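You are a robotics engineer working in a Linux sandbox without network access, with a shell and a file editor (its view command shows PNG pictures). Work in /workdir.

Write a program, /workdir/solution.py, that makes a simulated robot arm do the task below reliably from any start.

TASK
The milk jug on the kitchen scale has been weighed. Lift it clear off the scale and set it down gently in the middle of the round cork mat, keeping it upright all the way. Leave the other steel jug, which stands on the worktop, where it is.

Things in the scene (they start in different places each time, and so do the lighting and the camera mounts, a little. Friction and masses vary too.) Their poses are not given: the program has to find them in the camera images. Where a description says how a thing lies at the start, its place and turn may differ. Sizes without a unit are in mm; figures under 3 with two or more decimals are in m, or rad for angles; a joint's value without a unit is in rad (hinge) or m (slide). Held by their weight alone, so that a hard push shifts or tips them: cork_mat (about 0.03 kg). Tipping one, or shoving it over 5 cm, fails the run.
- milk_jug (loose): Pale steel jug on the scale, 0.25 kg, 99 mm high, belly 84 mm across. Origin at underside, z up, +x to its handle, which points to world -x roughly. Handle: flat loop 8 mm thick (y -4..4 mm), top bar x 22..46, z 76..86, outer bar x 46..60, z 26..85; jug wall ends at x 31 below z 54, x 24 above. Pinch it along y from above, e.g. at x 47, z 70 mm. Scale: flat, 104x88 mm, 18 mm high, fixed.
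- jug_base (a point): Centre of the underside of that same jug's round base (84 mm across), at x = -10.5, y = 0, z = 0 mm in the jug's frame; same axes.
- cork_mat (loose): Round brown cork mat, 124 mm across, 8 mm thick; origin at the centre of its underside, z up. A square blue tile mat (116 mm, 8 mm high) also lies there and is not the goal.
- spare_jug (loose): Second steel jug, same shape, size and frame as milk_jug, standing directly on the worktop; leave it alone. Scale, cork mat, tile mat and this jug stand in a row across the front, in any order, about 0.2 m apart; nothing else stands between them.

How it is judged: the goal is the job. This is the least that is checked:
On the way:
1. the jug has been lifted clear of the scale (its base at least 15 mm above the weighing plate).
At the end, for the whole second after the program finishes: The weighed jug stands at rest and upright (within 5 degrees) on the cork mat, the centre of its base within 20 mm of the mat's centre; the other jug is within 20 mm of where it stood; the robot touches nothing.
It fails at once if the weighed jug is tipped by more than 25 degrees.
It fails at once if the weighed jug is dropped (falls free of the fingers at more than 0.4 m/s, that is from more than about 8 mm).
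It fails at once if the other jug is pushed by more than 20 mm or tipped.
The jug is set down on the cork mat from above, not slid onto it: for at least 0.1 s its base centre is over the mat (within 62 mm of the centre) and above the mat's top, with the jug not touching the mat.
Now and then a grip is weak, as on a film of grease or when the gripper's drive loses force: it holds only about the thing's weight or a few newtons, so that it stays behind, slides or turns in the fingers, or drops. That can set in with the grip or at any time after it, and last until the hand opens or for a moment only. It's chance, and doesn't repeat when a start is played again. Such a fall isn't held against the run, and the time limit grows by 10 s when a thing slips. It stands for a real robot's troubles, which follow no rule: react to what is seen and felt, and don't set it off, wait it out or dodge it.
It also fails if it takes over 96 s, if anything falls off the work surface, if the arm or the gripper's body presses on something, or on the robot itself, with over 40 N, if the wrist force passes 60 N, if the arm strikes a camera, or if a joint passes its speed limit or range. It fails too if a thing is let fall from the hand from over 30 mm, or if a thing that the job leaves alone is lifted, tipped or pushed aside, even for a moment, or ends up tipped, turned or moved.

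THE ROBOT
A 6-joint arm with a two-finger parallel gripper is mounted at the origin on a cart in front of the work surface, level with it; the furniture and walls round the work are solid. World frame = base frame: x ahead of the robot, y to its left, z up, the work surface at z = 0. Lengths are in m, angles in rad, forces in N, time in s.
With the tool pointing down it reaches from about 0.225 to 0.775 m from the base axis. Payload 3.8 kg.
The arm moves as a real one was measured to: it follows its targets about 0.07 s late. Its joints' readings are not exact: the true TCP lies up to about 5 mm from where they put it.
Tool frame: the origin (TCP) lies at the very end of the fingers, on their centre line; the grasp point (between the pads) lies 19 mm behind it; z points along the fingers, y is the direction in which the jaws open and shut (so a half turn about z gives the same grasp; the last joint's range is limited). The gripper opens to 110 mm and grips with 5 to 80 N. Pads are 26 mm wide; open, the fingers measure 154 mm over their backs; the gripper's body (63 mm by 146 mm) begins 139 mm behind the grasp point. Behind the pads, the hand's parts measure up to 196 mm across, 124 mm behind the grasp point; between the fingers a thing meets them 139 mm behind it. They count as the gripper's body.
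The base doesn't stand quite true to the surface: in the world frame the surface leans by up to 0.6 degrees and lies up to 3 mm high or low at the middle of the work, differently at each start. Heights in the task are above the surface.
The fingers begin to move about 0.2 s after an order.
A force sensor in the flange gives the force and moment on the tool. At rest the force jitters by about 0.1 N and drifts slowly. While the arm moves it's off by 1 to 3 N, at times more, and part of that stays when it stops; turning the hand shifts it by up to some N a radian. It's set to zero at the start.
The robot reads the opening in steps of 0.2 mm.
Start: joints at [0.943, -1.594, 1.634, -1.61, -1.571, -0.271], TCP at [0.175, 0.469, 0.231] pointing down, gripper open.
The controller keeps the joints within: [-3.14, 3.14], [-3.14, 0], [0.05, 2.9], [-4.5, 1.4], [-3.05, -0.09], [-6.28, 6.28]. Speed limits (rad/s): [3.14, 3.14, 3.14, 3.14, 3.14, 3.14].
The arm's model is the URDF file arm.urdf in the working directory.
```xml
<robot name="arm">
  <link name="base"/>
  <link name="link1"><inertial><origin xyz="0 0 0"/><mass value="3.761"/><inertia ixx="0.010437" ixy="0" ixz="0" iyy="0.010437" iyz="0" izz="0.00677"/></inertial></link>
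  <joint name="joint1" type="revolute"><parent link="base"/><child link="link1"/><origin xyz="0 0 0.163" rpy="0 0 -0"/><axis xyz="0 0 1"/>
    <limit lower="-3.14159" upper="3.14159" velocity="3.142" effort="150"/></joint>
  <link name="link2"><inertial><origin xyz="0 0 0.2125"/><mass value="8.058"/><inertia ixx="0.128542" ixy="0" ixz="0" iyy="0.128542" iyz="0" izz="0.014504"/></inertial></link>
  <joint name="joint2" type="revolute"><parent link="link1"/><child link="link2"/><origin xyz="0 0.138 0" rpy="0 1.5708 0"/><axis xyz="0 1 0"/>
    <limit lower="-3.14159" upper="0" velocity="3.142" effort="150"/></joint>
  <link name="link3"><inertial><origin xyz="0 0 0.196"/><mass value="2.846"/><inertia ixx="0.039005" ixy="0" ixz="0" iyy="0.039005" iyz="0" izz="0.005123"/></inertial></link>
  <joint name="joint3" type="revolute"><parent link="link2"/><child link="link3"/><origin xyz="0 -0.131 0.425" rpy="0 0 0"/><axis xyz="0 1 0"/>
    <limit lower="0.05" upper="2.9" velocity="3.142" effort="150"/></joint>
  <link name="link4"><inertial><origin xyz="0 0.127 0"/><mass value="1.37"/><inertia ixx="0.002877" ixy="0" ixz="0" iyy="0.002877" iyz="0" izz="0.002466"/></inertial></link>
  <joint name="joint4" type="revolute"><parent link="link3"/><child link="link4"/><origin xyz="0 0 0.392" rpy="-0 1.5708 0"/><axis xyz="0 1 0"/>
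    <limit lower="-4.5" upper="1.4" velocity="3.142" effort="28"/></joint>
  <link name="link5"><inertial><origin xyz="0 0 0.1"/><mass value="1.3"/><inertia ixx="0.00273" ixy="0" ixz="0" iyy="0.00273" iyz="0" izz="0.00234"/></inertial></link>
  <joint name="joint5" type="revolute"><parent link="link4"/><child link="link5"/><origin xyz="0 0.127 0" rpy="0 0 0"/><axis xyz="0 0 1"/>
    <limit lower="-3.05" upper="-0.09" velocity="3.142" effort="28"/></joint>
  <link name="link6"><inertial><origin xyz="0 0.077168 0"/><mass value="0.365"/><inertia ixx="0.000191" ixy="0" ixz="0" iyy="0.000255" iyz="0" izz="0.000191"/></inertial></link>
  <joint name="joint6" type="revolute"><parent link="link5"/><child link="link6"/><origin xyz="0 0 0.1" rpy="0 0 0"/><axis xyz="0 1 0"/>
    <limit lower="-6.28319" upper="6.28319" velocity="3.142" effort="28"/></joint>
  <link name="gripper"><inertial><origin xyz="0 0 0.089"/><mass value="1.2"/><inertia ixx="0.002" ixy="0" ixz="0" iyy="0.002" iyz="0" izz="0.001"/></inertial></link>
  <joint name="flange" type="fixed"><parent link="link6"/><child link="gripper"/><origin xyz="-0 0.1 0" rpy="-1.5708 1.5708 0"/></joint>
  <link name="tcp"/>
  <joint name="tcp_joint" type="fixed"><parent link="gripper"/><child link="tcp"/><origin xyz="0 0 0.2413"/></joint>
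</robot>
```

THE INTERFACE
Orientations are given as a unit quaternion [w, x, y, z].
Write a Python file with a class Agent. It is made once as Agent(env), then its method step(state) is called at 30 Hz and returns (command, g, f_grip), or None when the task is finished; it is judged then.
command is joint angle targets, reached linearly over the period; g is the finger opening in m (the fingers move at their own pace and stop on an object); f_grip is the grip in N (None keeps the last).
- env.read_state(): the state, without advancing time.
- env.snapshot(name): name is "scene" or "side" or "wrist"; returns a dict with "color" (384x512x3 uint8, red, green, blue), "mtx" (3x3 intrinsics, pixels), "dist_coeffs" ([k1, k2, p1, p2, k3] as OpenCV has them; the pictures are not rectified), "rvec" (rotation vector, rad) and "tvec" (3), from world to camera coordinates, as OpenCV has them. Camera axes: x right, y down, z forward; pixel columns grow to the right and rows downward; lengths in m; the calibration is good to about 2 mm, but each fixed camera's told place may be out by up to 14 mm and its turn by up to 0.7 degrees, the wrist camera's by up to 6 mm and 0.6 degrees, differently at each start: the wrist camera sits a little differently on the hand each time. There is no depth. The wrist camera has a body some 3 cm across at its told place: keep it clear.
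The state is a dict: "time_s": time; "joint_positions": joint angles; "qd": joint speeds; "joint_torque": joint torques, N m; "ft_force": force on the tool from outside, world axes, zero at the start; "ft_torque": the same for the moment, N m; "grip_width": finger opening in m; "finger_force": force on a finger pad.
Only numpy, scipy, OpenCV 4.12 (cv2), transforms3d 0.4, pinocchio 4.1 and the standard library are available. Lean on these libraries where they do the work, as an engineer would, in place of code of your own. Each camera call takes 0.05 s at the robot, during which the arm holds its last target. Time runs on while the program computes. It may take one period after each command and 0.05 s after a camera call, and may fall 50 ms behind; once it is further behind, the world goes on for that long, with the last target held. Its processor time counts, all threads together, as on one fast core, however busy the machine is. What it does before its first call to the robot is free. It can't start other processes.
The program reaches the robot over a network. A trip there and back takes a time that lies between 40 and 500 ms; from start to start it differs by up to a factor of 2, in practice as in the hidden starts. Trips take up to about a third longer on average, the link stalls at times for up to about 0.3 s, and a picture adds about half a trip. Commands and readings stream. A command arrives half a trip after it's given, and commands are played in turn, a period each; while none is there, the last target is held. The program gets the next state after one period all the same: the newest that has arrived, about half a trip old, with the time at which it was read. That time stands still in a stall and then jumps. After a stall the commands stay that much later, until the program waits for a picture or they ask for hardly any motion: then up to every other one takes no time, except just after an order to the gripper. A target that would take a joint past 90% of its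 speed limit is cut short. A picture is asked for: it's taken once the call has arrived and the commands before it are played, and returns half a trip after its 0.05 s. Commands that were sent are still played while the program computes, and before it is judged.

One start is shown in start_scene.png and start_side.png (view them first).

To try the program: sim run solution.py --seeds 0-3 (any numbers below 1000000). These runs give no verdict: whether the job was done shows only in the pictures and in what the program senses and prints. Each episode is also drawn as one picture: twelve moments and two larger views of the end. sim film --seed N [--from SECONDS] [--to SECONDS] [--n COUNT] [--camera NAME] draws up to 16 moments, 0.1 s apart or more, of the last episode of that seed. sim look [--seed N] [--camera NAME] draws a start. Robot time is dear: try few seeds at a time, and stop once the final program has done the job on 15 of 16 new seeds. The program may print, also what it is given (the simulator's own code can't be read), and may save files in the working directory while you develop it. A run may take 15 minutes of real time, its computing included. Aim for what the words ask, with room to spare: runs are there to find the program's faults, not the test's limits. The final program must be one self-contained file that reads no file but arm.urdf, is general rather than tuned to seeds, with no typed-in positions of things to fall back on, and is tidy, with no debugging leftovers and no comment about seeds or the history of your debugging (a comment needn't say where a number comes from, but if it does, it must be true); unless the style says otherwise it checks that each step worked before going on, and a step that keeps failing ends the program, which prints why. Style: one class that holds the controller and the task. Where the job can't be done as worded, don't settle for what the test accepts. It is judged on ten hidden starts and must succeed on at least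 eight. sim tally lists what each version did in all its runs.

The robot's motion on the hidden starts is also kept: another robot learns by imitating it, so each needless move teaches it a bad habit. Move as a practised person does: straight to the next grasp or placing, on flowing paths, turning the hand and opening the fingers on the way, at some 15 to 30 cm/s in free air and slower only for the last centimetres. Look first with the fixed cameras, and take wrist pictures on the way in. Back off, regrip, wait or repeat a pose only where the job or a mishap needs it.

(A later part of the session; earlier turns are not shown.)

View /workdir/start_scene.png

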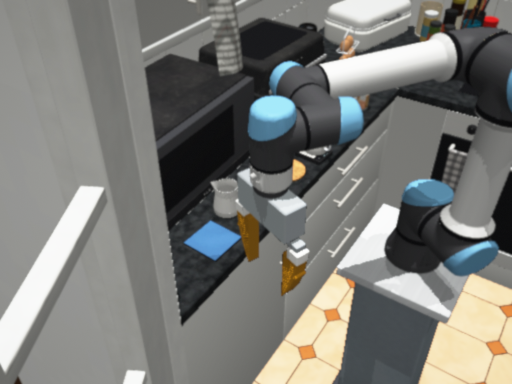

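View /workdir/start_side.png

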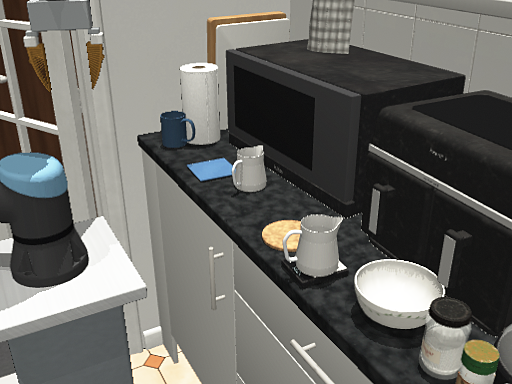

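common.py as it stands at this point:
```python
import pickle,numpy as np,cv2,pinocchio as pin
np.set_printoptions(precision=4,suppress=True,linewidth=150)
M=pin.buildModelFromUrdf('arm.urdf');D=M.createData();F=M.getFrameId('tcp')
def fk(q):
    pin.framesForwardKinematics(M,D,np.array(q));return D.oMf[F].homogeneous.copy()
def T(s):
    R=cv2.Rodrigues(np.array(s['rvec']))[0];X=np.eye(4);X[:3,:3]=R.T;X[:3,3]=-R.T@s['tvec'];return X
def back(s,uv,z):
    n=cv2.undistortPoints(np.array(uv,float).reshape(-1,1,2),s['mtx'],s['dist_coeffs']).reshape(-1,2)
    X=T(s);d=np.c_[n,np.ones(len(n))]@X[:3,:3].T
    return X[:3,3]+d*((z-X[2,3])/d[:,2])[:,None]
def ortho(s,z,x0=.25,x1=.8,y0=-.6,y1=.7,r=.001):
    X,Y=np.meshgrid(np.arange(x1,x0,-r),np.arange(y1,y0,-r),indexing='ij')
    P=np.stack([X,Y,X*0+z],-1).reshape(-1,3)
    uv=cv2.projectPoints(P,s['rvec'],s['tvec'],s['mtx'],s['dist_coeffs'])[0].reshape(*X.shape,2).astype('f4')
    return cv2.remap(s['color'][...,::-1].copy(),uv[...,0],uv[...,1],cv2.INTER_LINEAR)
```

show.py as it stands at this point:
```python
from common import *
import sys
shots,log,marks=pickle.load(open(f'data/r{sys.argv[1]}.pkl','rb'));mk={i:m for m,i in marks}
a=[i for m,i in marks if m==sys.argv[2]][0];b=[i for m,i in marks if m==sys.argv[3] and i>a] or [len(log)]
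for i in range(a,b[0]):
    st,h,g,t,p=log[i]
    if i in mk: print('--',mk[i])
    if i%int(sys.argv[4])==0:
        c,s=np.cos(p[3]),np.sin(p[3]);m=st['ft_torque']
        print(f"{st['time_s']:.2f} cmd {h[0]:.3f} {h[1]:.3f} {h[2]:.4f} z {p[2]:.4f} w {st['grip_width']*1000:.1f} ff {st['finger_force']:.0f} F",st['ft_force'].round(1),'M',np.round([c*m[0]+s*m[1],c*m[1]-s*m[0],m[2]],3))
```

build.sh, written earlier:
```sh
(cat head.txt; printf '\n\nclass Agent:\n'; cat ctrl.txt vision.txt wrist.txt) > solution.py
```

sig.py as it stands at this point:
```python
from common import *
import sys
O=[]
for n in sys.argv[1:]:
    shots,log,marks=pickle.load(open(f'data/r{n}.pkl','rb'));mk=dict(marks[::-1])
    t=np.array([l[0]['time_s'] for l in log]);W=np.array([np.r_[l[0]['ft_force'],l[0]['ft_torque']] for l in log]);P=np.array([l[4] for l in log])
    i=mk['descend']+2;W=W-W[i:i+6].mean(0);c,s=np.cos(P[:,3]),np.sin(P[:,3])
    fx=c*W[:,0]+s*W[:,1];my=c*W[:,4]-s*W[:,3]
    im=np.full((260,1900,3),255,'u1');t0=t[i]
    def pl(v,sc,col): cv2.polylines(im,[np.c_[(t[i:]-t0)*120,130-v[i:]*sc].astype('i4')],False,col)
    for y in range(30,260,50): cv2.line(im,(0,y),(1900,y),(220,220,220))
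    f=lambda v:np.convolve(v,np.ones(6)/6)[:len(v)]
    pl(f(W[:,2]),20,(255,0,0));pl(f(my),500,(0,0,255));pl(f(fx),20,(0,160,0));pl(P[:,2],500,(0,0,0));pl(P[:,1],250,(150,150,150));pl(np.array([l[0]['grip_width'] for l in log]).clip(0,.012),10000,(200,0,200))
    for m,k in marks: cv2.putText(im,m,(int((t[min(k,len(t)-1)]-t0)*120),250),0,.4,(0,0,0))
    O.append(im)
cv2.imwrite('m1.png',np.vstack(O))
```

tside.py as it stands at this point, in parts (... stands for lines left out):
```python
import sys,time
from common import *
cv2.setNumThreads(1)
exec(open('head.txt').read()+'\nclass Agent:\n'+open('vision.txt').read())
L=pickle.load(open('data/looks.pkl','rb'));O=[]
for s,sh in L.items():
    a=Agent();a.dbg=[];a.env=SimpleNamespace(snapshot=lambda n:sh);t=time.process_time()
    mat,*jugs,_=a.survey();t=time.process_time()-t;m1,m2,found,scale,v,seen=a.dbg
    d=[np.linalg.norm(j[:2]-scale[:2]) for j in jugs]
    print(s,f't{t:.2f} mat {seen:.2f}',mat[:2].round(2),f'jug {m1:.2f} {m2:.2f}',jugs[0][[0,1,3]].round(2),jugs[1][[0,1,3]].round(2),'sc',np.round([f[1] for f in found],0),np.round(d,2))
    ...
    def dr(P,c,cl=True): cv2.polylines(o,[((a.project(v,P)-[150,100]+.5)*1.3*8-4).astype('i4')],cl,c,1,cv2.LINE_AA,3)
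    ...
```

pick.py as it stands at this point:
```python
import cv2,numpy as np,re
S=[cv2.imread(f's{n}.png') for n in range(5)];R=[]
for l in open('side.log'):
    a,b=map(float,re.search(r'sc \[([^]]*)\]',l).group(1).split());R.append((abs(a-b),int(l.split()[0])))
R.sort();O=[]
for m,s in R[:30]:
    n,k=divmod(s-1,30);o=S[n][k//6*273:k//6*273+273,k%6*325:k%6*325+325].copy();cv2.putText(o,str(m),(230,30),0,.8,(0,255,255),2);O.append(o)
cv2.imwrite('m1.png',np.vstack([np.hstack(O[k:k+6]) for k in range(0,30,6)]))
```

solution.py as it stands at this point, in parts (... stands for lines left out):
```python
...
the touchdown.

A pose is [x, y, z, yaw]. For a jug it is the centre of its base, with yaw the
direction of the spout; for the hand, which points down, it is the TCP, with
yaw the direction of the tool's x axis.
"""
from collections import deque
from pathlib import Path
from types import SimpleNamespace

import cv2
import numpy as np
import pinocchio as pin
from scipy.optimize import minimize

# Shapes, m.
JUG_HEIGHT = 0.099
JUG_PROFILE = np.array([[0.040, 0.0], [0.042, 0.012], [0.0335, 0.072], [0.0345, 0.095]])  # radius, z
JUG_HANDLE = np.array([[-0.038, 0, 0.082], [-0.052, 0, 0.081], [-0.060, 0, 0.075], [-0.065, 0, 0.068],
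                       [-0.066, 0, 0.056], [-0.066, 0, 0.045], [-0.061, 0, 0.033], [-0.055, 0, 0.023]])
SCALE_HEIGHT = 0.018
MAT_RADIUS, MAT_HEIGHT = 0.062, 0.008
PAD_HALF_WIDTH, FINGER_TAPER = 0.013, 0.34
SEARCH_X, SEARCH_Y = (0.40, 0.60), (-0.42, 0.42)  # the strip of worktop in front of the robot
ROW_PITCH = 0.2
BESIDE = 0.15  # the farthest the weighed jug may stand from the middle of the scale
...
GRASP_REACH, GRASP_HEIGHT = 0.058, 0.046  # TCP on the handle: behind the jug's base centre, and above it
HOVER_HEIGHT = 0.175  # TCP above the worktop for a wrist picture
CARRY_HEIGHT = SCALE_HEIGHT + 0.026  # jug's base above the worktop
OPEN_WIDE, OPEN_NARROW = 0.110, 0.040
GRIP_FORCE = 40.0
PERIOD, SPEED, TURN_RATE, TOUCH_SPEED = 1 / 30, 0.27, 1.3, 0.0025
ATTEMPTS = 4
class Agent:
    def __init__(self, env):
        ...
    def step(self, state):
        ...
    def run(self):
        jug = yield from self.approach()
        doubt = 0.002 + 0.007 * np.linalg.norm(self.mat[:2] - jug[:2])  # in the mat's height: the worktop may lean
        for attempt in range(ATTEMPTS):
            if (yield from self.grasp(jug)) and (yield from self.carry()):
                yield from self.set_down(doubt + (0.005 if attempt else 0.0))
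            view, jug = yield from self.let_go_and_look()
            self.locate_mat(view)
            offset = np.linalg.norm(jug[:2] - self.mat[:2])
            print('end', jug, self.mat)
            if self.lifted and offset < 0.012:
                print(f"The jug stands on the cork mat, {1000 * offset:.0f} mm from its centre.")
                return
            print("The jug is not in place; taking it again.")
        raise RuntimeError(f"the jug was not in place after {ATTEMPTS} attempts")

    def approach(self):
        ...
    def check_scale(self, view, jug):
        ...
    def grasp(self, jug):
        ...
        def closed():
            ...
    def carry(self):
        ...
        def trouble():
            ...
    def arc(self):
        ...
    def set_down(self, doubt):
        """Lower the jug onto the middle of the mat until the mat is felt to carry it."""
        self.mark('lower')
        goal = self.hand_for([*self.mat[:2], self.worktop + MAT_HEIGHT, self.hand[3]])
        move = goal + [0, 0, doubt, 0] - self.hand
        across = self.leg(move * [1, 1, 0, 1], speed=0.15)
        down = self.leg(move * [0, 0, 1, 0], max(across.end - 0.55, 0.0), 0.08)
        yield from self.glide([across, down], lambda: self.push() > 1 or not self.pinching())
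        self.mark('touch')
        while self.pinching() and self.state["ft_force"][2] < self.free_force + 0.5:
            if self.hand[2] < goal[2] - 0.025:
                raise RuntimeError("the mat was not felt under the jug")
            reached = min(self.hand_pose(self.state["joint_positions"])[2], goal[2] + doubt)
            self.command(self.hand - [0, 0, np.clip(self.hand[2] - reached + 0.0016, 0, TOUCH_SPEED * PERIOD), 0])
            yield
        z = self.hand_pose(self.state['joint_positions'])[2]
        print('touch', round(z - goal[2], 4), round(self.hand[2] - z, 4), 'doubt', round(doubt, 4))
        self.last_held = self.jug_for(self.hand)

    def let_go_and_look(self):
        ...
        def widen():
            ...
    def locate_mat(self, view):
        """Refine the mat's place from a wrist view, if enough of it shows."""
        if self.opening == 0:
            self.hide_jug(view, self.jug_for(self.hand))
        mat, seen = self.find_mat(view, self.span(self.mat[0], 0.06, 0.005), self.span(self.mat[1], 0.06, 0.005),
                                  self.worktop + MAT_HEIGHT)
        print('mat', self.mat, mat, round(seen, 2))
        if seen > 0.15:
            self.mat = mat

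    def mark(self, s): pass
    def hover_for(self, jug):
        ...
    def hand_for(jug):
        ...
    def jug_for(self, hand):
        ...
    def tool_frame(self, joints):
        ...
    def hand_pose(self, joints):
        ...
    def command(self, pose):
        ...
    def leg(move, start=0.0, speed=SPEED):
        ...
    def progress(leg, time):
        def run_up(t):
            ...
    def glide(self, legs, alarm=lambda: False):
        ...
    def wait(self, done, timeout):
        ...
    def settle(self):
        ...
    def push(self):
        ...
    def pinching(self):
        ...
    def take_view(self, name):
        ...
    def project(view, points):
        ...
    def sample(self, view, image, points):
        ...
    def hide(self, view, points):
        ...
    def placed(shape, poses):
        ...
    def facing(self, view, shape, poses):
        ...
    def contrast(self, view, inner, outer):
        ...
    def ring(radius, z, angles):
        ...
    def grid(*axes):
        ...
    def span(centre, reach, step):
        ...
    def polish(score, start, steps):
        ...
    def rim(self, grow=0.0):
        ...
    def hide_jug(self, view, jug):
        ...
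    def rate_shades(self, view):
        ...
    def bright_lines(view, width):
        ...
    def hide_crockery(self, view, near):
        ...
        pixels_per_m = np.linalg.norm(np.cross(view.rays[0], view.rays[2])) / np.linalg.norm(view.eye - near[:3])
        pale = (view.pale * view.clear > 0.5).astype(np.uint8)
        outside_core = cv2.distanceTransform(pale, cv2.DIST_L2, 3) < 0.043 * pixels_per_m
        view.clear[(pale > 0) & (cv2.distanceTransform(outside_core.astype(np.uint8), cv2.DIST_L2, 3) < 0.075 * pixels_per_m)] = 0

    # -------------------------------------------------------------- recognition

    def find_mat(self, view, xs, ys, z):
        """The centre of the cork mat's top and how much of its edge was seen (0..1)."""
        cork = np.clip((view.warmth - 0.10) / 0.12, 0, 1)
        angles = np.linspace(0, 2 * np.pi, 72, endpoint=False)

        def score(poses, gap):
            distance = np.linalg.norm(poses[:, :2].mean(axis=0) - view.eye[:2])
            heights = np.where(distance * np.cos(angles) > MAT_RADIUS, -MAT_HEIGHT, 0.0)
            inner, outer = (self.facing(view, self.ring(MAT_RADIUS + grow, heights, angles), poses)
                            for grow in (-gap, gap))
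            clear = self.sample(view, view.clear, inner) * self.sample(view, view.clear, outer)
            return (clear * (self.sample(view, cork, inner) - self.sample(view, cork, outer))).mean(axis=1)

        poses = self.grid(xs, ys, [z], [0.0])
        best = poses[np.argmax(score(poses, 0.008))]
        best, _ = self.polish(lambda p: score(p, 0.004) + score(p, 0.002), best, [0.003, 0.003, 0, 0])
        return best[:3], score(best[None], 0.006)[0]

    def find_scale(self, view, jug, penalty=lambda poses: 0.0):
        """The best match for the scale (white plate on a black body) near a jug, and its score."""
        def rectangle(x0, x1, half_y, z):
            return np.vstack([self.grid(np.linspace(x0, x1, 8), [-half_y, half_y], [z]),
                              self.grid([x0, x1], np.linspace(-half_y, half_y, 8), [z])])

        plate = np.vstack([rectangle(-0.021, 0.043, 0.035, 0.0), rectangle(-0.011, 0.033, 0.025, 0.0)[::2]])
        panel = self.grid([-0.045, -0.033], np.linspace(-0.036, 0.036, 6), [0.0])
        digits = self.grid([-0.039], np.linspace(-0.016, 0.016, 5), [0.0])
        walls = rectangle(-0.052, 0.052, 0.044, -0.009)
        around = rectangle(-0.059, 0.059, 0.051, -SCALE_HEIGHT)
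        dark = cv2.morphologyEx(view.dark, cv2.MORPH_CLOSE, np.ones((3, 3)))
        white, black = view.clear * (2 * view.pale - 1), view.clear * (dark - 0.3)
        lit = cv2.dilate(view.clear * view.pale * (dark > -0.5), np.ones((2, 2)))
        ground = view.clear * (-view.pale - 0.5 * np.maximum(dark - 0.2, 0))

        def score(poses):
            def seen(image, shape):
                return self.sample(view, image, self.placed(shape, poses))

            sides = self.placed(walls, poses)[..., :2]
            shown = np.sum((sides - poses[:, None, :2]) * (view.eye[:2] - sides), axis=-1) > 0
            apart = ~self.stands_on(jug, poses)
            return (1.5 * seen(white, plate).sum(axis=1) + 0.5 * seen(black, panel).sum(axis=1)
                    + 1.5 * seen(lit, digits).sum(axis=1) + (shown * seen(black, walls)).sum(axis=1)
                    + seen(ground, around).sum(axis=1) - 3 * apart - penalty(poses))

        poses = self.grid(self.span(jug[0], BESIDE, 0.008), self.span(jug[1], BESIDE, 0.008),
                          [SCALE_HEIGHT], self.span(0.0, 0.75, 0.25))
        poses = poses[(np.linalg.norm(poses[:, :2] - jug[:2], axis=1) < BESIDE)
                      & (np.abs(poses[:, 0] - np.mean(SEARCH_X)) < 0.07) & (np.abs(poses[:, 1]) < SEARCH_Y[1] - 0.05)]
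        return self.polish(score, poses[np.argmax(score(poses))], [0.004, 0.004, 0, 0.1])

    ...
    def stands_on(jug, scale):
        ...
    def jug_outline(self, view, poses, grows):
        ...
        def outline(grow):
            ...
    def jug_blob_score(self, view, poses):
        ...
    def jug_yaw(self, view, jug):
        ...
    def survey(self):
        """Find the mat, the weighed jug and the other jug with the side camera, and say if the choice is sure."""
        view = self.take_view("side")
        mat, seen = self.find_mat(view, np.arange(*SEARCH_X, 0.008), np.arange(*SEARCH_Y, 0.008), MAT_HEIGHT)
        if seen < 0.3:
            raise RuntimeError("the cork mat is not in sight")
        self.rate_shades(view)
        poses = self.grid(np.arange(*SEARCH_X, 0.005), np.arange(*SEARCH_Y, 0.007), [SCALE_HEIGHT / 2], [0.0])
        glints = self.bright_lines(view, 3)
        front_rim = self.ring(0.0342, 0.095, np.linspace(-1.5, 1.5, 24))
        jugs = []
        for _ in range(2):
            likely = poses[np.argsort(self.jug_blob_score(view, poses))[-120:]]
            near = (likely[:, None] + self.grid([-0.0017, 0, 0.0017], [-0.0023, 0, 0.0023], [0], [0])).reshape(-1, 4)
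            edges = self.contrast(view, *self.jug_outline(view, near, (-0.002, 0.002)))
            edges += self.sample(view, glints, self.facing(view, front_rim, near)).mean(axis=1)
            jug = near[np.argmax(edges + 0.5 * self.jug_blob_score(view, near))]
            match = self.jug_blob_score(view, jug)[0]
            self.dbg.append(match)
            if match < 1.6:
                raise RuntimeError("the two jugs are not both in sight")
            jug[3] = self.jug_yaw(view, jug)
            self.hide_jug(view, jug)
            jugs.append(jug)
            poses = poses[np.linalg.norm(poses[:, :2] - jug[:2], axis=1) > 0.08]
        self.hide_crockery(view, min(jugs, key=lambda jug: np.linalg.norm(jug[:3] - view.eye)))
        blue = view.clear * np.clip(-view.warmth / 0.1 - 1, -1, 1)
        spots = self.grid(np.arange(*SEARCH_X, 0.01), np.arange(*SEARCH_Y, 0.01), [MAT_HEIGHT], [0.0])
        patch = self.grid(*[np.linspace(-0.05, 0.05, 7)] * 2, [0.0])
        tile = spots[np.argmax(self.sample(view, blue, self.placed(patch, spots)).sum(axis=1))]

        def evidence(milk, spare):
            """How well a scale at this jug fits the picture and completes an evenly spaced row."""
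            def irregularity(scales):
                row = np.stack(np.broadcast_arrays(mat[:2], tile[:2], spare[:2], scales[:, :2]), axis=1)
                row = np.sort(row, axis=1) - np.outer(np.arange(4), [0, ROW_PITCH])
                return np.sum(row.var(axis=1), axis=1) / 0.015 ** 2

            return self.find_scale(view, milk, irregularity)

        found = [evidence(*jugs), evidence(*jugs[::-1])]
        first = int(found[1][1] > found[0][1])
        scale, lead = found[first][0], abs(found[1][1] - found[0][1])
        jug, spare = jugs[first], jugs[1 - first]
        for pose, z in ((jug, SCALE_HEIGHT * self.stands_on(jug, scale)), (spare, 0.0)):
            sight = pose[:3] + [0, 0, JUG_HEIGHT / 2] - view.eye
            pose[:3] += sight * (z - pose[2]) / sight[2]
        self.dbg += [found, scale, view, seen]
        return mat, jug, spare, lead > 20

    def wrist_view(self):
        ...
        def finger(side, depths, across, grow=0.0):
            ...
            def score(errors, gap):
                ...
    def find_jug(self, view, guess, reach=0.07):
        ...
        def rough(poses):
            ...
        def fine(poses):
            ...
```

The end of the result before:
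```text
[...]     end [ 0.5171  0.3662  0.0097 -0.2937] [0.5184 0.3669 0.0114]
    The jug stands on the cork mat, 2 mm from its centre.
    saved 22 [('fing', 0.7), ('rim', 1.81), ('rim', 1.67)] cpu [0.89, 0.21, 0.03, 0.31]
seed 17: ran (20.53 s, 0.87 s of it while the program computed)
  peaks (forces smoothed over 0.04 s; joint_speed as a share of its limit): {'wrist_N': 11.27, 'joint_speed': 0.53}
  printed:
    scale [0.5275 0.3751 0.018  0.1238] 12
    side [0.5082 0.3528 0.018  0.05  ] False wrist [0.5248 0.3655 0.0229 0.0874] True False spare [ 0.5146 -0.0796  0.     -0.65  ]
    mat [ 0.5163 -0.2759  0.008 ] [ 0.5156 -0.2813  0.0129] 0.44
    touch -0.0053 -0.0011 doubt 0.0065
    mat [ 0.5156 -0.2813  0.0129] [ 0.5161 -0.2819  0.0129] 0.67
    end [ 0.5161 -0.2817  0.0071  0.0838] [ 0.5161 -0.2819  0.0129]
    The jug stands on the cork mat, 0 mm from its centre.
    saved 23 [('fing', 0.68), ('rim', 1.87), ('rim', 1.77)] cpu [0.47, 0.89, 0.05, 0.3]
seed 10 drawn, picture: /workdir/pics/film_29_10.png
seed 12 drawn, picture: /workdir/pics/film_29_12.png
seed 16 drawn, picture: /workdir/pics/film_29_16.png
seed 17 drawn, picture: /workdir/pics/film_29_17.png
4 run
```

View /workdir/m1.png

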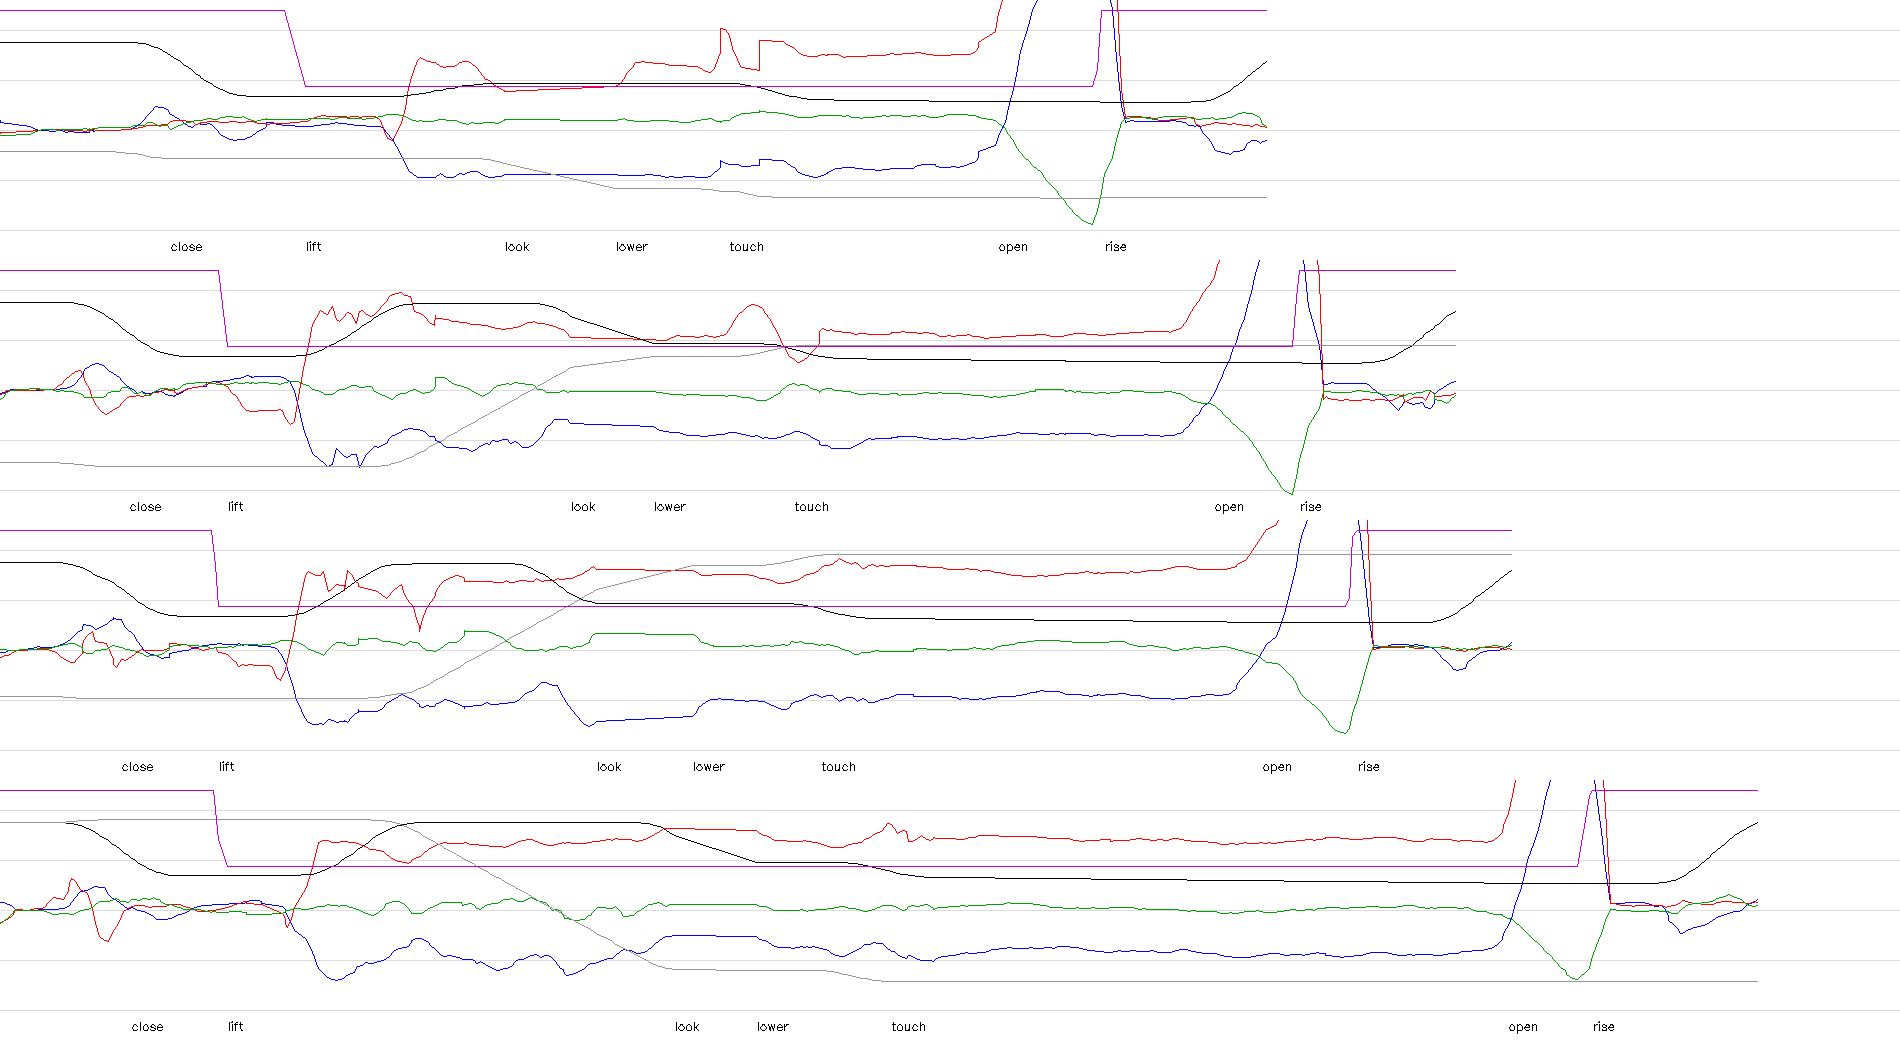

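```bash
cd /workdir; cat > tmat.py <<'E'
from common import *
from solution import *
for n in (10,13,15,16,17,18,20,21,22,23):
    shots,log,marks=pickle.load(open(f'data/r{n}.pkl','rb'));mk=dict(marks);cur=[None]
    a=Agent(SimpleNamespace(snapshot=lambda n:cur[0],read_state=lambda:cur[0]['state']))
    def view(k): cur[0]=shots[k];a.hand=shots[k]['hand'];return a.wrist_view()
    v=view(1);gr=log[mk['close']+1][1];h=.029 if n<20 else .046
    j=a.jug_for(gr);j[2]=gr[2]-h
    zc=log[mk['open']][4][2]-h; 
    v=view(2);held=a.jug_for(a.hand);held[2]=a.hand[2]-h;a.hide_jug(v,held);g=a.jug_for(log[mk['open']][1])
    z0=j[2]-(.018 if j[2]>.009 else 0)+.008
    m,seen=a.find_mat(v,a.span(g[0],.01,.005),a.span(g[1],.01,.005),z0)
    ang=np.linspace(0,2*np.pi,120,endpoint=False);out=[]
    for img in (v.high-v.low,v.high):
      for wall in (0.008,0.004):
        def fine(p,gap=.001):
            d=np.linalg.norm(p[0,:2]-v.eye[:2]);H=np.where(d*np.cos(ang)>.062,-wall,0)
            i,o=(a.facing(v,a.ring(.062+x,H,ang),p) for x in(-gap,gap))
            return (a.sample(v,v.clear,i)*a.sample(v,v.clear,o)*np.tanh((a.sample(v,img,i)-a.sample(v,img,o))/80)).mean(1)
        P=a.grid(a.span(m[0],.005,.0005),a.span(m[1],.005,.0005),a.span(z0,.008,.001),[0.]);b=P[np.argmax(fine(P))]
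        out.append(a.polish(fine,b,[.0005,.0005,.001,0])[0][2]-zc)
    print(n,round(seen,2),'pickup err',round((z0-zc)*1e3,1),'vision err',(np.array(out)*1e3).round(1))
E
OMP_NUM_THREADS=1 python tmat.py
```

```text
10 0.34 pickup err -0.7 vision err [-3.6 -1.8 -5.1 -2.9]
13 0.49 pickup err 1.6 vision err [-0.2  1.4 -0.2  0.6]
15 0.52 pickup err -1.7 vision err [-0.9 -0.2 -1.9 -1.6]
16 0.44 pickup err 0.4 vision err [-4.9 -2.  -5.6 -3.7]
17 0.34 pickup err 0.8 vision err [-4.6  0.  -2.2  0.7]
18 0.47 pickup err -1.8 vision err [ 0.5  0.9  0.2 -0.4]
20 0.44 pickup err 0.3 vision err [-2.8 -1.7 -2.1 -1.6]
21 0.29 pickup err 2.2 vision err [-5.3 -3.6 -7.  -5.8]
22 0.43 pickup err 1.8 vision err [-0.8  1.4 -0.7  0.7]
23 0.44 pickup err 5.3 vision err [-4.6 -2.5 -3.8 -2.4]
```

```bash
cd /workdir; python - <<'E'
s=open('head.txt').read()
s=s.replace("import minimize","import least_squares, minimize")
open('head.txt','w').write(s)

s=open('vision.txt').read()
a=s.index('    def find_mat');b=s.index('    def find_scale')
s=s[:a]+'''    def find_mat(self, view, xs, ys, z):
        """The centre of the cork mat's top at height z, and how much of its edge was seen (0..1)."""
        cork = np.clip((view.warmth - 0.10) / 0.12, 0, 1)
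        angles = np.linspace(0, 2 * np.pi, 60, endpoint=False)

        def score(poses, gap):
            inner, outer = (self.placed(self.ring(MAT_RADIUS + grow, 0.0, angles), poses) for grow in (-gap, gap))
            clear = self.sample(view, view.clear, inner) * self.sample(view, view.clear, outer)
            return (clear * (self.sample(view, cork, inner) - self.sample(view, cork, outer))).mean(axis=1)

        poses = self.grid(xs, ys, [z], [0.0])
        best = poses[np.argmax(score(poses, 0.008))]
        best, _ = self.polish(lambda p: score(p, 0.004) + score(p, 0.002), best, [0.003, 0.003, 0, 0])
        return best[:3], score(best[None], 0.006)[0]

    def measure_mat(self, view, mat):
        """Fit a circle to the mat's edge in a close view; its apparent size gives the height as well."""
        angles = np.linspace(0, 2 * np.pi, 180, endpoint=False)
        outward = self.ring(1.0, 0.0, angles)
        offsets = self.span(0.0, 0.005, 0.00025)
        rays = mat + outward[:, None] * (MAT_RADIUS + offsets[:, None])
        rays[outward @ (view.eye - mat) > MAT_RADIUS, :, 2] -= MAT_HEIGHT / 2  # the mat's side shows there
        colour = self.sample(view, view.high - view.low, rays)
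        fall = colour[:, :-8] - colour[:, 8:]
        good = (self.sample(view, view.clear, rays).min(axis=1) > 0.99) & (fall.max(axis=1) > 10)
        if good.sum() < 30:
            return mat
        terms = np.column_stack([outward[good, :2], np.ones(good.sum())])
        edge = offsets[4 + fall[good].argmax(axis=1)]
        dx, dy, growth = least_squares(lambda u: terms @ u - edge, np.zeros(3), loss="soft_l1", f_scale=0.0005,
                                       x_scale=0.001, gtol=None).x
        return view.eye + (mat + [dx, dy, 0] - view.eye) * MAT_RADIUS / (MAT_RADIUS + growth)

'''+s[b:]
a=s.index('        def evidence(');b=s.index('        jug, spare = jugs[first]')
s=s[:a]+'''        def irregularity(spare, scales):
            """How badly the mats, this jug and each of the scale poses make up an evenly spaced row."""
            row = np.stack(np.broadcast_arrays(mat[:2], tile[:2], spare[:2], scales[:, :2]), axis=1)
            row = np.sort(row, axis=1) - np.outer(np.arange(4), [0, ROW_PITCH])
            return np.sum(row.var(axis=1), axis=1) / 0.015 ** 2

        scales, matches = zip(*(self.find_scale(view, jug, partial(irregularity, spare))
                                for jug, spare in (jugs, jugs[::-1])))
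        found = list(zip(scales, matches))
        if np.linalg.norm(scales[0][:2] - scales[1][:2]) < 0.03:  # the scale is close to both jugs
            matches = [-irregularity(spare, scales[0][None])[0] for spare in jugs[::-1]]
        first = np.argmax(matches)
        scale, lead = scales[first], np.ptp(matches)
'''+s[b:]
open('vision.txt','w').write(s)
s=open('head.txt').read().replace("from pathlib","from functools import partial\nfrom pathlib");open('head.txt','w').write(s)

s=open('ctrl.txt').read()
s=s.replace('''        if seen > 0.15:
            self.mat = mat
''','''        self.mat[2] = mat[2]
        if seen > 0.15:
            measured = self.measure_mat(view, mat)
            print('measured', measured)
            height = mat[2] + np.clip(0.5 * (measured[2] - mat[2]), -0.005, 0.005)
            self.mat = view.eye + (measured - view.eye) * (height - view.eye[2]) / (measured[2] - view.eye[2])
''')
s=s.replace("self.hand_for([*self.mat[:2], self.worktop + MAT_HEIGHT, self.hand[3]])","self.hand_for([*self.mat, self.hand[3]])")
s=s.replace("doubt = 0.002 + 0.007 *","doubt = 0.002 + 0.003 *")
open('ctrl.txt','w').write(s)

s=open('tmat.py').read()
s=s[:s.index("    ang=")]+"    e=a.measure_mat(v,m);print(n,round(seen,2),round((z0-zc)*1e3,1),round((e[2]-zc)*1e3,1),'avg',round((z0+e[2]-2*zc)*500,1),(e-m)[:2])\n"
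open('tmat.py','w').write(s)
E
sh build.sh; OMP_NUM_THREADS=1 python tmat.py;  cp side.log side_old.log; OMP_NUM_THREADS=1 python tside.py > side.log; python - <<'E'
import re
for a,b in zip(open('side_old.log'),open('side.log')):
    f=lambda l:float(re.findall(r'\[([^]]*)\]',l)[1].split()[1])
    if abs(f(a)-f(b))>.03: print(a,b)
E
```

```text
10 0.34 -0.7 -1.7 avg -1.2 [0.0037 0.0002]
13 0.48 1.6 1.0 avg 1.3 [ 0.0024 -0.0008]
15 0.52 -1.7 -0.3 avg -1.0 [-0.0003 -0.    ]
16 0.44 0.4 -0.4 avg -0.0 [0.0018 0.0003]
17 0.34 0.8 -1.1 avg -0.1 [ 0.0026 -0.0008]
18 0.46 -1.8 1.0 avg -0.4 [ 0.0006 -0.0017]
20 0.45 0.3 -0.9 avg -0.3 [ 0.0024 -0.0008]
21 0.29 2.2 -2.6 avg -0.2 [0.0022 0.0007]
22 0.43 1.8 1.4 avg 1.6 [ 0.0015 -0.001 ]
23 0.45 5.3 -1.6 avg 1.8 [ 0.0042 -0.0016]
125 t0.41 mat 0.87 [0.5  0.28] jug 2.02 2.09 [ 0.52  0.09 -0.6 ] [ 0.47 -0.14 -0.6 ] sc [19. 18.] [0.12 0.12]
 125 t0.39 mat 0.60 [0.5  0.28] jug 2.02 2.09 [ 0.47 -0.14 -0.6 ] [ 0.52  0.09 -0.6 ] sc [19. 18.] [0.12 0.12]
```

```bash
cd /workdir; sed -i 's/if seen < 0.3:/if seen < 0.2:/' vision.txt; sh build.sh; cat > inject.txt <<'E'

_B2=Agent
class Agent(_B2):
    def step(s, st):
        r=super().step(st)
        if r is None: return r
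        names=[m for m,_ in s.marks]
        if names.count('descend')!=1 or 'open' in names: return r
        q,g,f=r; k=len(s.log)-dict(s.marks).get('lift',1e9)
        if MODE=='behind' and 'close' in names: g=max(g,0.0064)
        if MODE=='slide' and AT<=k<AT+3: g=0.0066
        if MODE=='drop' and AT<=k<AT+8: g=0.008
        if MODE=='weak' and AT<=k: f=5
        return q,g,f
E
inj(){ (cat solution.py devtail.txt inject.txt; echo "MODE='$1'; AT=$2") > inj.py; sim run inj.py --seeds $3; }; inj behind 0 3; inj slide 30 1; inj drop 36 4; inj weak 30 6; python sig.py 24 25 26 27
```

View /workdir/m1.png

```text
seed 3: ran (12.33 s, 0.62 s of it while the program computed)
  peaks (forces smoothed over 0.04 s; joint_speed as a share of its limit): {'wrist_N': 9.76, 'joint_speed': 0.51}
  printed:
    scale [ 0.4779 -0.0534  0.018  -0.1204] 25
    side [ 0.4849 -0.0785  0.018  -0.1   ] False wrist [ 0.4963 -0.0583  0.015  -0.0179] True False spare [0.5114 0.1151 0.     0.5   ]
    alarm 7.95 -0.6522696601789904 0.0064930000000000005
    The jug slipped.
    Stopped: the jug is not standing upright where it left the fingers.
    saved 24 [('fing', 0.72), ('rim', 1.47), ('rim', 1.01), ('rim', 0.7)] cpu [0.47, 0.43, 0.16]
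seed 3 drawn, picture: /workdir/pics/film_30_3.png
1 run
seed 1: ran (15.51 s, 0.4 s of it while the program computed)
  peaks (forces smoothed over 0.04 s; joint_speed as a share of its limit): {'wrist_N': 8.87, 'joint_speed': 0.62}
  printed:
    side [0.4808 0.1356 0.018  0.15  ] True wrist [0.4898 0.1677 0.0183 0.2297] True False spare [ 0.52    0.3112  0.     -0.05  ]
    mat [ 0.5273 -0.2114  0.008 ] [ 0.5295 -0.2152  0.0083] 0.4
    measured [ 0.5308 -0.2145  0.009 ]
    touch 0.0268 -0.0239 doubt 0.0031
    mat [ 0.5309 -0.2145  0.0087] [ 0.5304 -0.2152  0.0083] 0.67
    measured [ 0.5311 -0.2154  0.0078]
    end [ 0.5293 -0.2154  0.0074  0.2139] [ 0.5311 -0.2154  0.0081]
    The jug stands on the cork mat, 2 mm from its centre.
    saved 25 [('fing', 0.72), ('rim', 1.74), ('rim', 1.6)] cpu [0.38, 0.2, 0.06, 0.24]
seed 1 drawn, picture: /workdir/pics/film_31_1.png
1 run
seed 4: ran (16.21 s, 0.57 s of it while the program computed)
  peaks (forces smoothed over 0.04 s; joint_speed as a share of its limit): {'wrist_N': 56.25, 'joint_speed': 0.47}
  printed:
    side [ 0.525   0.0852  0.018  -0.45  ] True wrist [ 0.5367  0.0939  0.0215 -0.3723] True False spare [ 0.5313 -0.0751  0.     -0.15  ]
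    alarm 7.8833 -1.6875169066534212 0.003926000000000001
    mat [ 0.4957 -0.2196  0.008 ] [ 0.4945 -0.2231  0.0115] 0.23
    measured [ 0.4995 -0.2265 -0.0016]
    touch 0.0167 -0.0136 doubt 0.0029
    mat [ 0.4962 -0.225   0.0065] [ 0.4965 -0.2224  0.0115] 0.64
    measured [ 0.4971 -0.2235  0.0109]
    end [ 0.4948 -0.2239  0.012  -0.3544] [ 0.4971 -0.2235  0.0112]
    The jug stands on the cork mat, 2 mm from its centre.
    saved 26 [('fing', 0.73), ('rim', 1.84), ('rim', 1.69)] cpu [0.46, 0.25, 0.07, 0.23]
seed 4 drawn, picture: /workdir/pics/film_32_4.png
1 run
seed 6: ran (16.22 s, 0.42 s of it while the program computed)
  peaks (forces smoothed over 0.04 s; joint_speed as a share of its limit): {'wrist_N': 2.69, 'joint_speed': 0.42}
  printed:
    scale [ 0.5241 -0.2778  0.018   0.0034] 21
    side [ 0.538  -0.2616  0.018  -0.4   ] False wrist [ 0.5256 -0.2832  0.02   -0.3202] True False spare [0.5309 0.127  0.     0.3   ]
    mat [ 0.5004 -0.0302  0.008 ] [ 0.5052 -0.0191  0.01  ] 0.46
    measured [ 0.5075 -0.0195  0.0084]
    touch 0.022 -0.0196 doubt 0.0028
    mat [ 0.5072 -0.0196  0.0092] [ 0.5065 -0.0198  0.01  ] 0.65
    measured [ 0.5083 -0.0201  0.0093]
    end [ 0.5045 -0.0212  0.0106 -0.3453] [ 0.5082 -0.02    0.0096]
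    The jug stands on the cork mat, 4 mm from its centre.
    saved 27 [('fing', 0.74), ('rim', 1.79), ('rim', 1.69)] cpu [0.5, 0.31, 0.06, 0.22]
seed 6 drawn, picture: /workdir/pics/film_33_6.png
1 run
```

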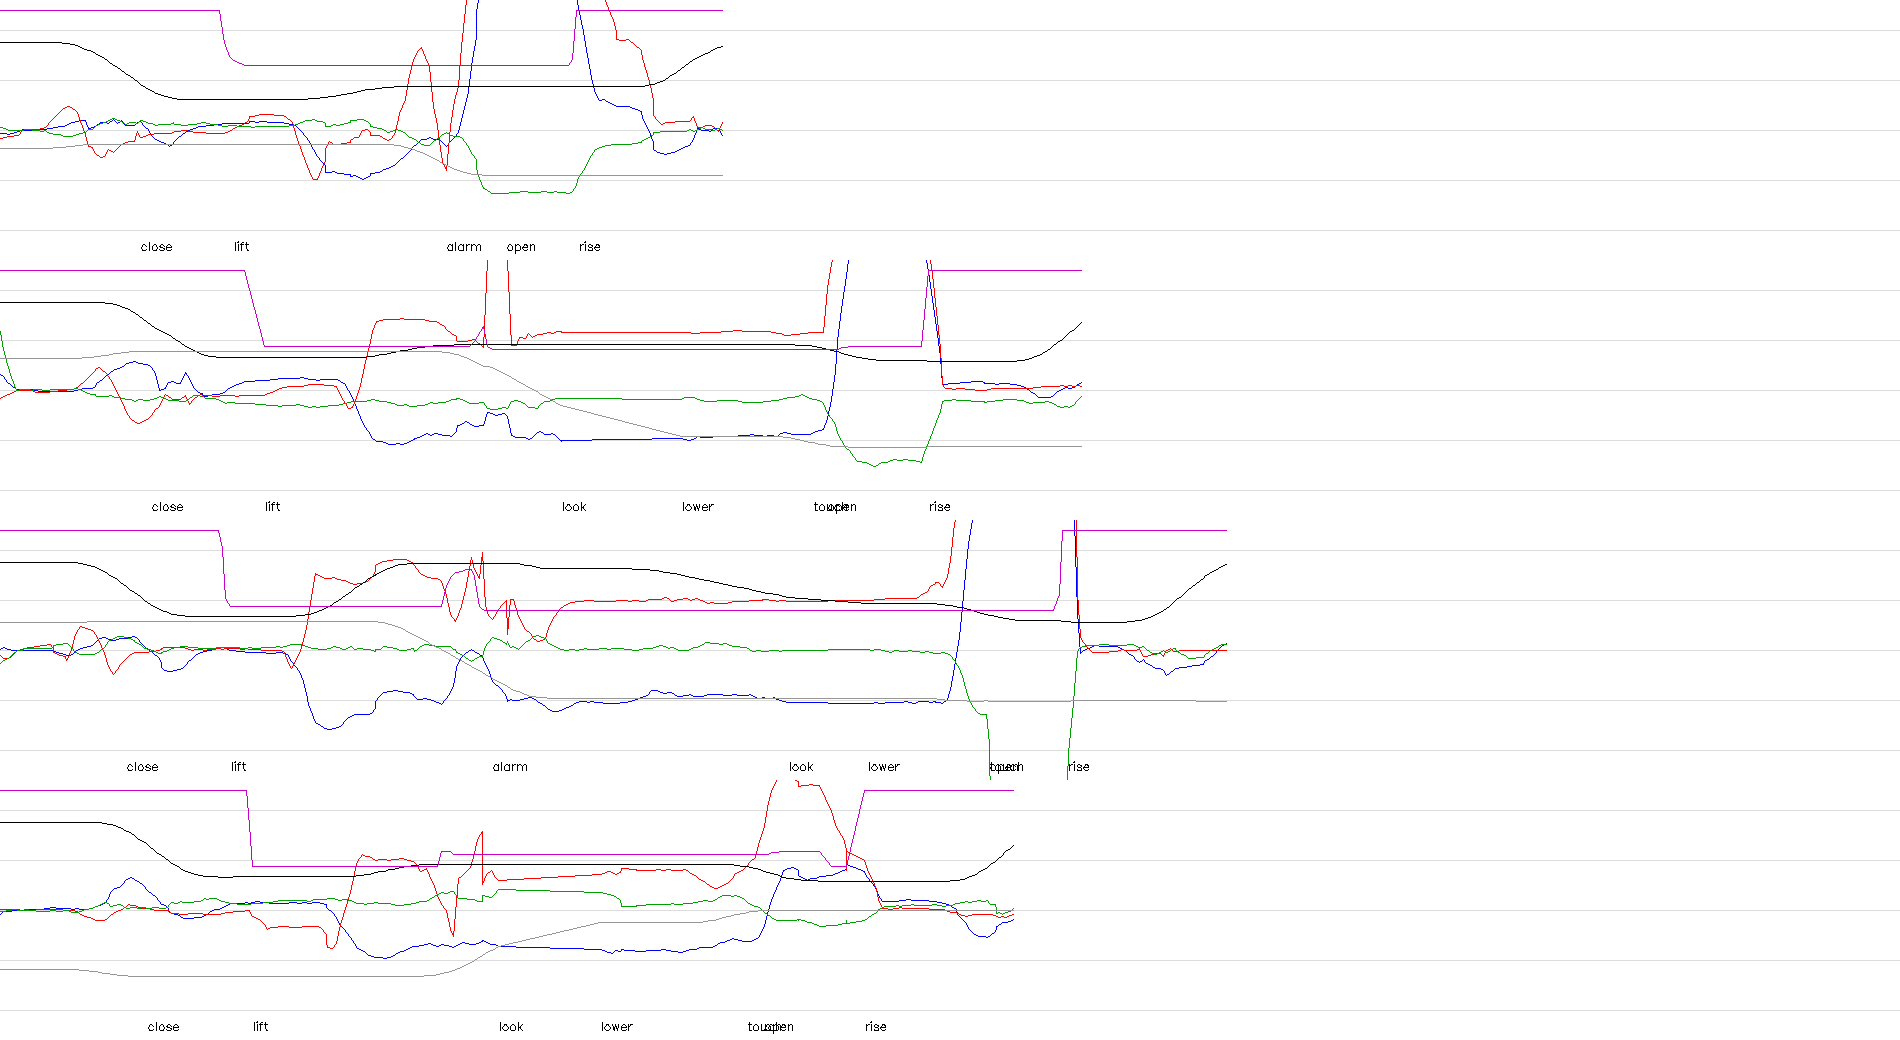

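View /workdir/pics/film_30_3.png

```bash
cd /workdir; sim film --seed 4 --from 7 --to 14 --n 16 --camera side; python show.py 26 lower rise 3;  python show.py 24 lift rise 3
```

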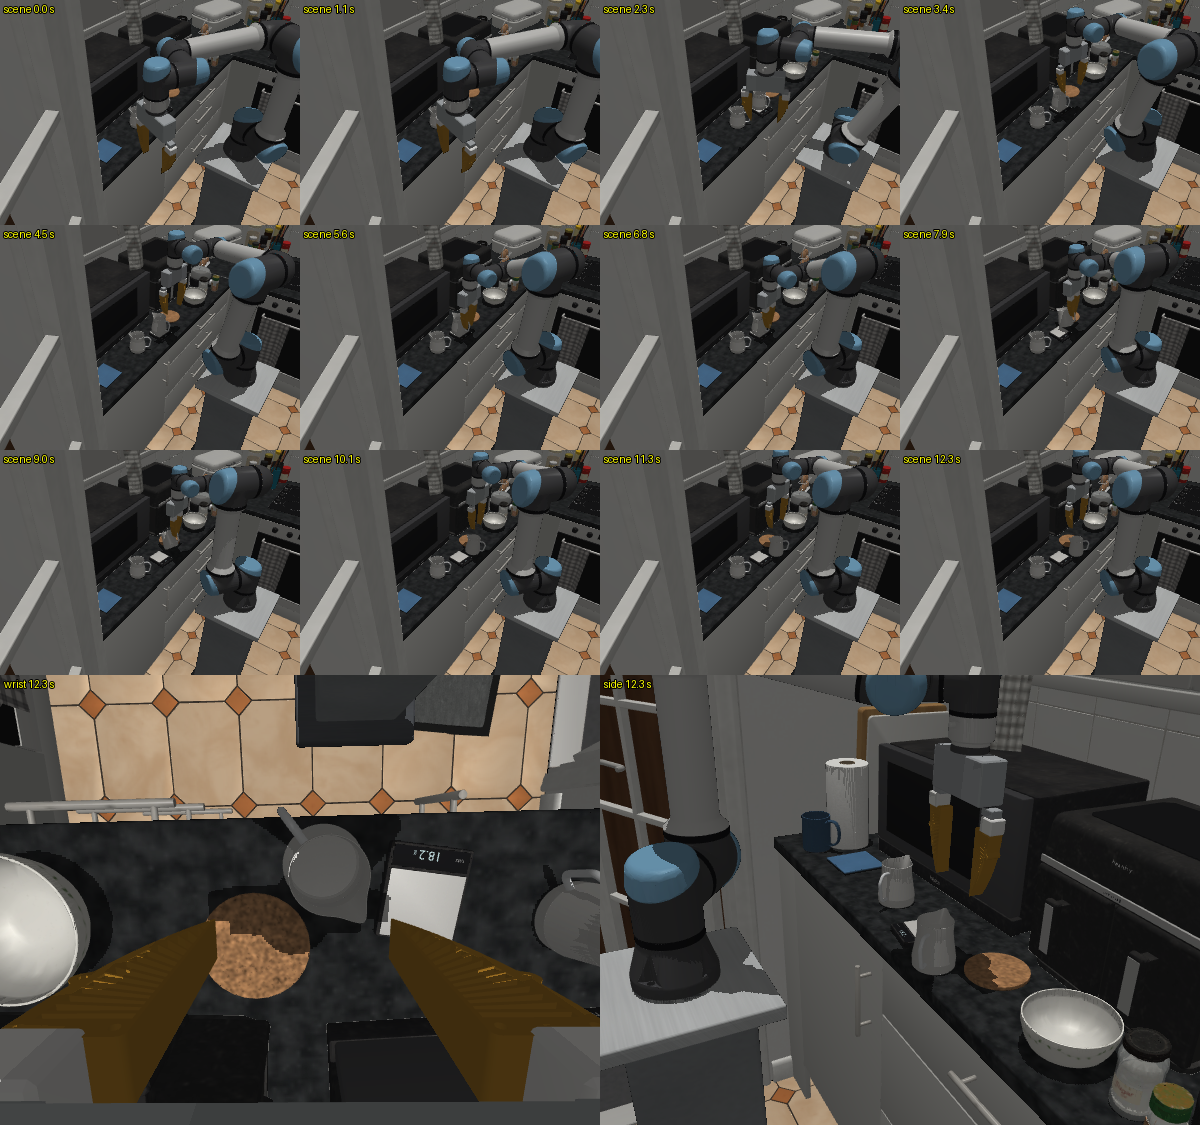

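```text
picture: /workdir/pics/part_1_4.png
-- lower
11.00 cmd 0.442 -0.193 0.0935 z 0.0933 w 3.9 ff 41 F [ 5.9 -1.1 -2.6] M [-0.014 -0.093  0.024]
11.11 cmd 0.442 -0.195 0.0929 z 0.0933 w 3.9 ff 41 F [ 5.7 -1.1 -2.6] M [-0.013 -0.095  0.026]
11.20 cmd 0.442 -0.200 0.0904 z 0.0933 w 3.9 ff 41 F [ 5.8 -0.9 -2.7] M [-0.014 -0.092  0.021]
11.32 cmd 0.442 -0.204 0.0855 z 0.0933 w 3.9 ff 41 F [ 5.7 -1.  -2.4] M [-0.01  -0.092  0.023]
11.43 cmd 0.442 -0.204 0.0786 z 0.0932 w 3.9 ff 41 F [ 5.7 -0.7 -2.3] M [ 0.032 -0.077  0.024]
11.53 cmd 0.442 -0.204 0.0709 z 0.0928 w 3.9 ff 41 F [ 5.8  0.2 -2.5] M [ 0.145 -0.043  0.032]
11.60 cmd 0.442 -0.204 0.0639 z 0.0918 w 3.9 ff 41 F [ 5.8 -0.6 -2.4] M [ 0.043 -0.085  0.031]
11.70 cmd 0.442 -0.204 0.0588 z 0.0885 w 3.9 ff 40 F [ 4.7 -0.9  0.4] M [-0.075  0.153  0.03 ]
11.79 cmd 0.442 -0.204 0.0562 z 0.0845 w 3.9 ff 40 F [3.5 0.2 7.1] M [0.129 0.533 0.058]
11.88 cmd 0.442 -0.204 0.0556 z 0.0788 w 3.9 ff 40 F [2.3 0.9 8. ] M [0.271 0.613 0.069]
11.99 cmd 0.442 -0.204 0.0556 z 0.0707 w 3.9 ff 40 F [ 5.   3.6 13. ] M [1.278 0.407 0.146]
-- open
12.04 cmd 0.442 -0.204 0.0556 z 0.0680 w 3.9 ff 40 F [-5.9  8.9 47.1] M [1.685 4.621 0.101]
12.21 cmd 0.442 -0.204 0.0556 z 0.0609 w 3.9 ff 41 F [-5.5  8.6 50.9] M [1.505 4.233 0.068]
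12.32 cmd 0.442 -0.204 0.0556 z 0.0588 w 3.9 ff 42 F [-6.1  9.1 53.2] M [1.546 4.591 0.07 ]
12.43 cmd 0.442 -0.204 0.0556 z 0.0586 w 3.9 ff 42 F [-6.7  9.5 54.6] M [1.604 4.8   0.065]
12.53 cmd 0.442 -0.204 0.0556 z 0.0586 w 3.9 ff 42 F [-6.5  9.5 54.2] M [1.601 4.777 0.063]
12.63 cmd 0.442 -0.204 0.0556 z 0.0572 w 13.0 ff 0 F [ 5.9 -0.8 -0.2] M [ 0.034 -0.132  0.027]
-- lift
6.27 cmd 0.438 -0.057 0.0611 z 0.0610 w 6.5 ff 3 F [-2.6 -0.5  0.1] M [ 0.032  0.046 -0.006]
6.31 cmd 0.438 -0.057 0.0622 z 0.0610 w 6.5 ff 3 F [-2.6 -0.5  0.3] M [ 0.028  0.058 -0.002]
6.40 cmd 0.438 -0.057 0.0647 z 0.0610 w 6.5 ff 3 F [-2.5 -0.5  0.2] M [ 0.026  0.06  -0.003]
6.54 cmd 0.438 -0.057 0.0686 z 0.0610 w 6.5 ff 3 F [-2.6 -0.4  0.2] M [ 0.033  0.051 -0.008]
6.67 cmd 0.438 -0.057 0.0735 z 0.0610 w 6.5 ff 3 F [-2.2 -0.6 -0. ] M [ 0.006 -0.009 -0.006]
6.78 cmd 0.438 -0.057 0.0784 z 0.0616 w 6.5 ff 3 F [-2.2 -0.5 -1.3] M [-0.018 -0.088 -0.009]
6.88 cmd 0.438 -0.057 0.0826 z 0.0635 w 6.5 ff 3 F [-2.7 -0.6 -2.2] M [-0.018 -0.013 -0.009]
6.94 cmd 0.438 -0.058 0.0854 z 0.0655 w 6.5 ff 3 F [-2.6 -0.6 -2.5] M [-0.01  -0.004 -0.005]
7.01 cmd 0.440 -0.063 0.0867 z 0.0679 w 6.5 ff 3 F [-2.1 -0.9 -1.8] M [-0.042 -0.048 -0.016]
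7.15 cmd 0.442 -0.075 0.0870 z 0.0734 w 6.5 ff 3 F [-2.  -0.6 -2.9] M [-0.03   0.025 -0.012]
7.25 cmd 0.447 -0.095 0.0870 z 0.0783 w 6.5 ff 3 F [-2.3 -0.8 -2.2] M [-0.035  0.037 -0.017]
7.32 cmd 0.453 -0.119 0.0870 z 0.0812 w 6.5 ff 2 F [-2.9 -0.6 -2.3] M [-0.035 -0.013 -0.009]
7.46 cmd 0.459 -0.144 0.0870 z 0.0854 w 6.5 ff 2 F [-3.   0.2 -1.9] M [ 0.117  0.018 -0.016]
7.56 cmd 0.464 -0.164 0.0870 z 0.0866 w 6.5 ff 2 F [-3.1  0.8 -1. ] M [ 0.254  0.218 -0.   ]
7.67 cmd 0.467 -0.176 0.0870 z 0.0870 w 6.5 ff 4 F [-3.6  0.9 -0.6] M [0.366 0.188 0.022]
7.78 cmd 0.468 -0.180 0.0870 z 0.0870 w 6.5 ff 7 F [-3.5  0.1 -0.8] M [0.402 0.092 0.034]
7.88 cmd 0.468 -0.181 0.0870 z 0.0870 w 6.5 ff 3 F [-2.5 -0.9 -0.7] M [ 0.021 -0.042 -0.009]
-- alarm
7.95 cmd 0.468 -0.181 0.0870 z 0.0869 w 6.5 ff 3 F [-2.7 -0.9 -2. ] M [-0.191 -0.012 -0.006]
8.05 cmd 0.468 -0.181 0.0870 z 0.0869 w 6.5 ff 3 F [-2.6 -0.9  0.6] M [0.096 0.126 0.01 ]
8.17 cmd 0.468 -0.181 0.0870 z 0.0872 w 6.5 ff 5 F [-5.2 -0.2  7.6] M [0.369 0.939 0.011]
8.22 cmd 0.468 -0.181 0.0870 z 0.0873 w 6.5 ff 6 F [-5.7  0.5  8.5] M [0.42  1.055 0.023]
8.32 cmd 0.468 -0.181 0.0870 z 0.0874 w 6.5 ff 6 F [-5.9  0.9  8.7] M [0.522 1.143 0.019]
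-- open
8.45 cmd 0.468 -0.181 0.0870 z 0.0874 w 6.5 ff 6 F [-5.9  1.2  8.5] M [0.558 1.133 0.019]
8.54 cmd 0.468 -0.181 0.0870 z 0.0874 w 6.5 ff 6 F [-6.   1.   8.6] M [0.558 1.137 0.02 ]
8.64 cmd 0.468 -0.181 0.0870 z 0.0874 w 6.5 ff 6 F [-6.1  1.1  8.6] M [0.551 1.135 0.018]
8.77 cmd 0.468 -0.181 0.0870 z 0.0874 w 6.5 ff 6 F [-5.8  1.1  8.5] M [0.547 1.136 0.016]
8.85 cmd 0.468 -0.181 0.0870 z 0.0874 w 6.5 ff 6 F [-5.8  1.   8.5] M [0.558 1.127 0.015]
8.97 cmd 0.468 -0.181 0.0870 z 0.0874 w 6.5 ff 6 F [-5.8  1.   8.4] M [0.549 1.132 0.019]
```

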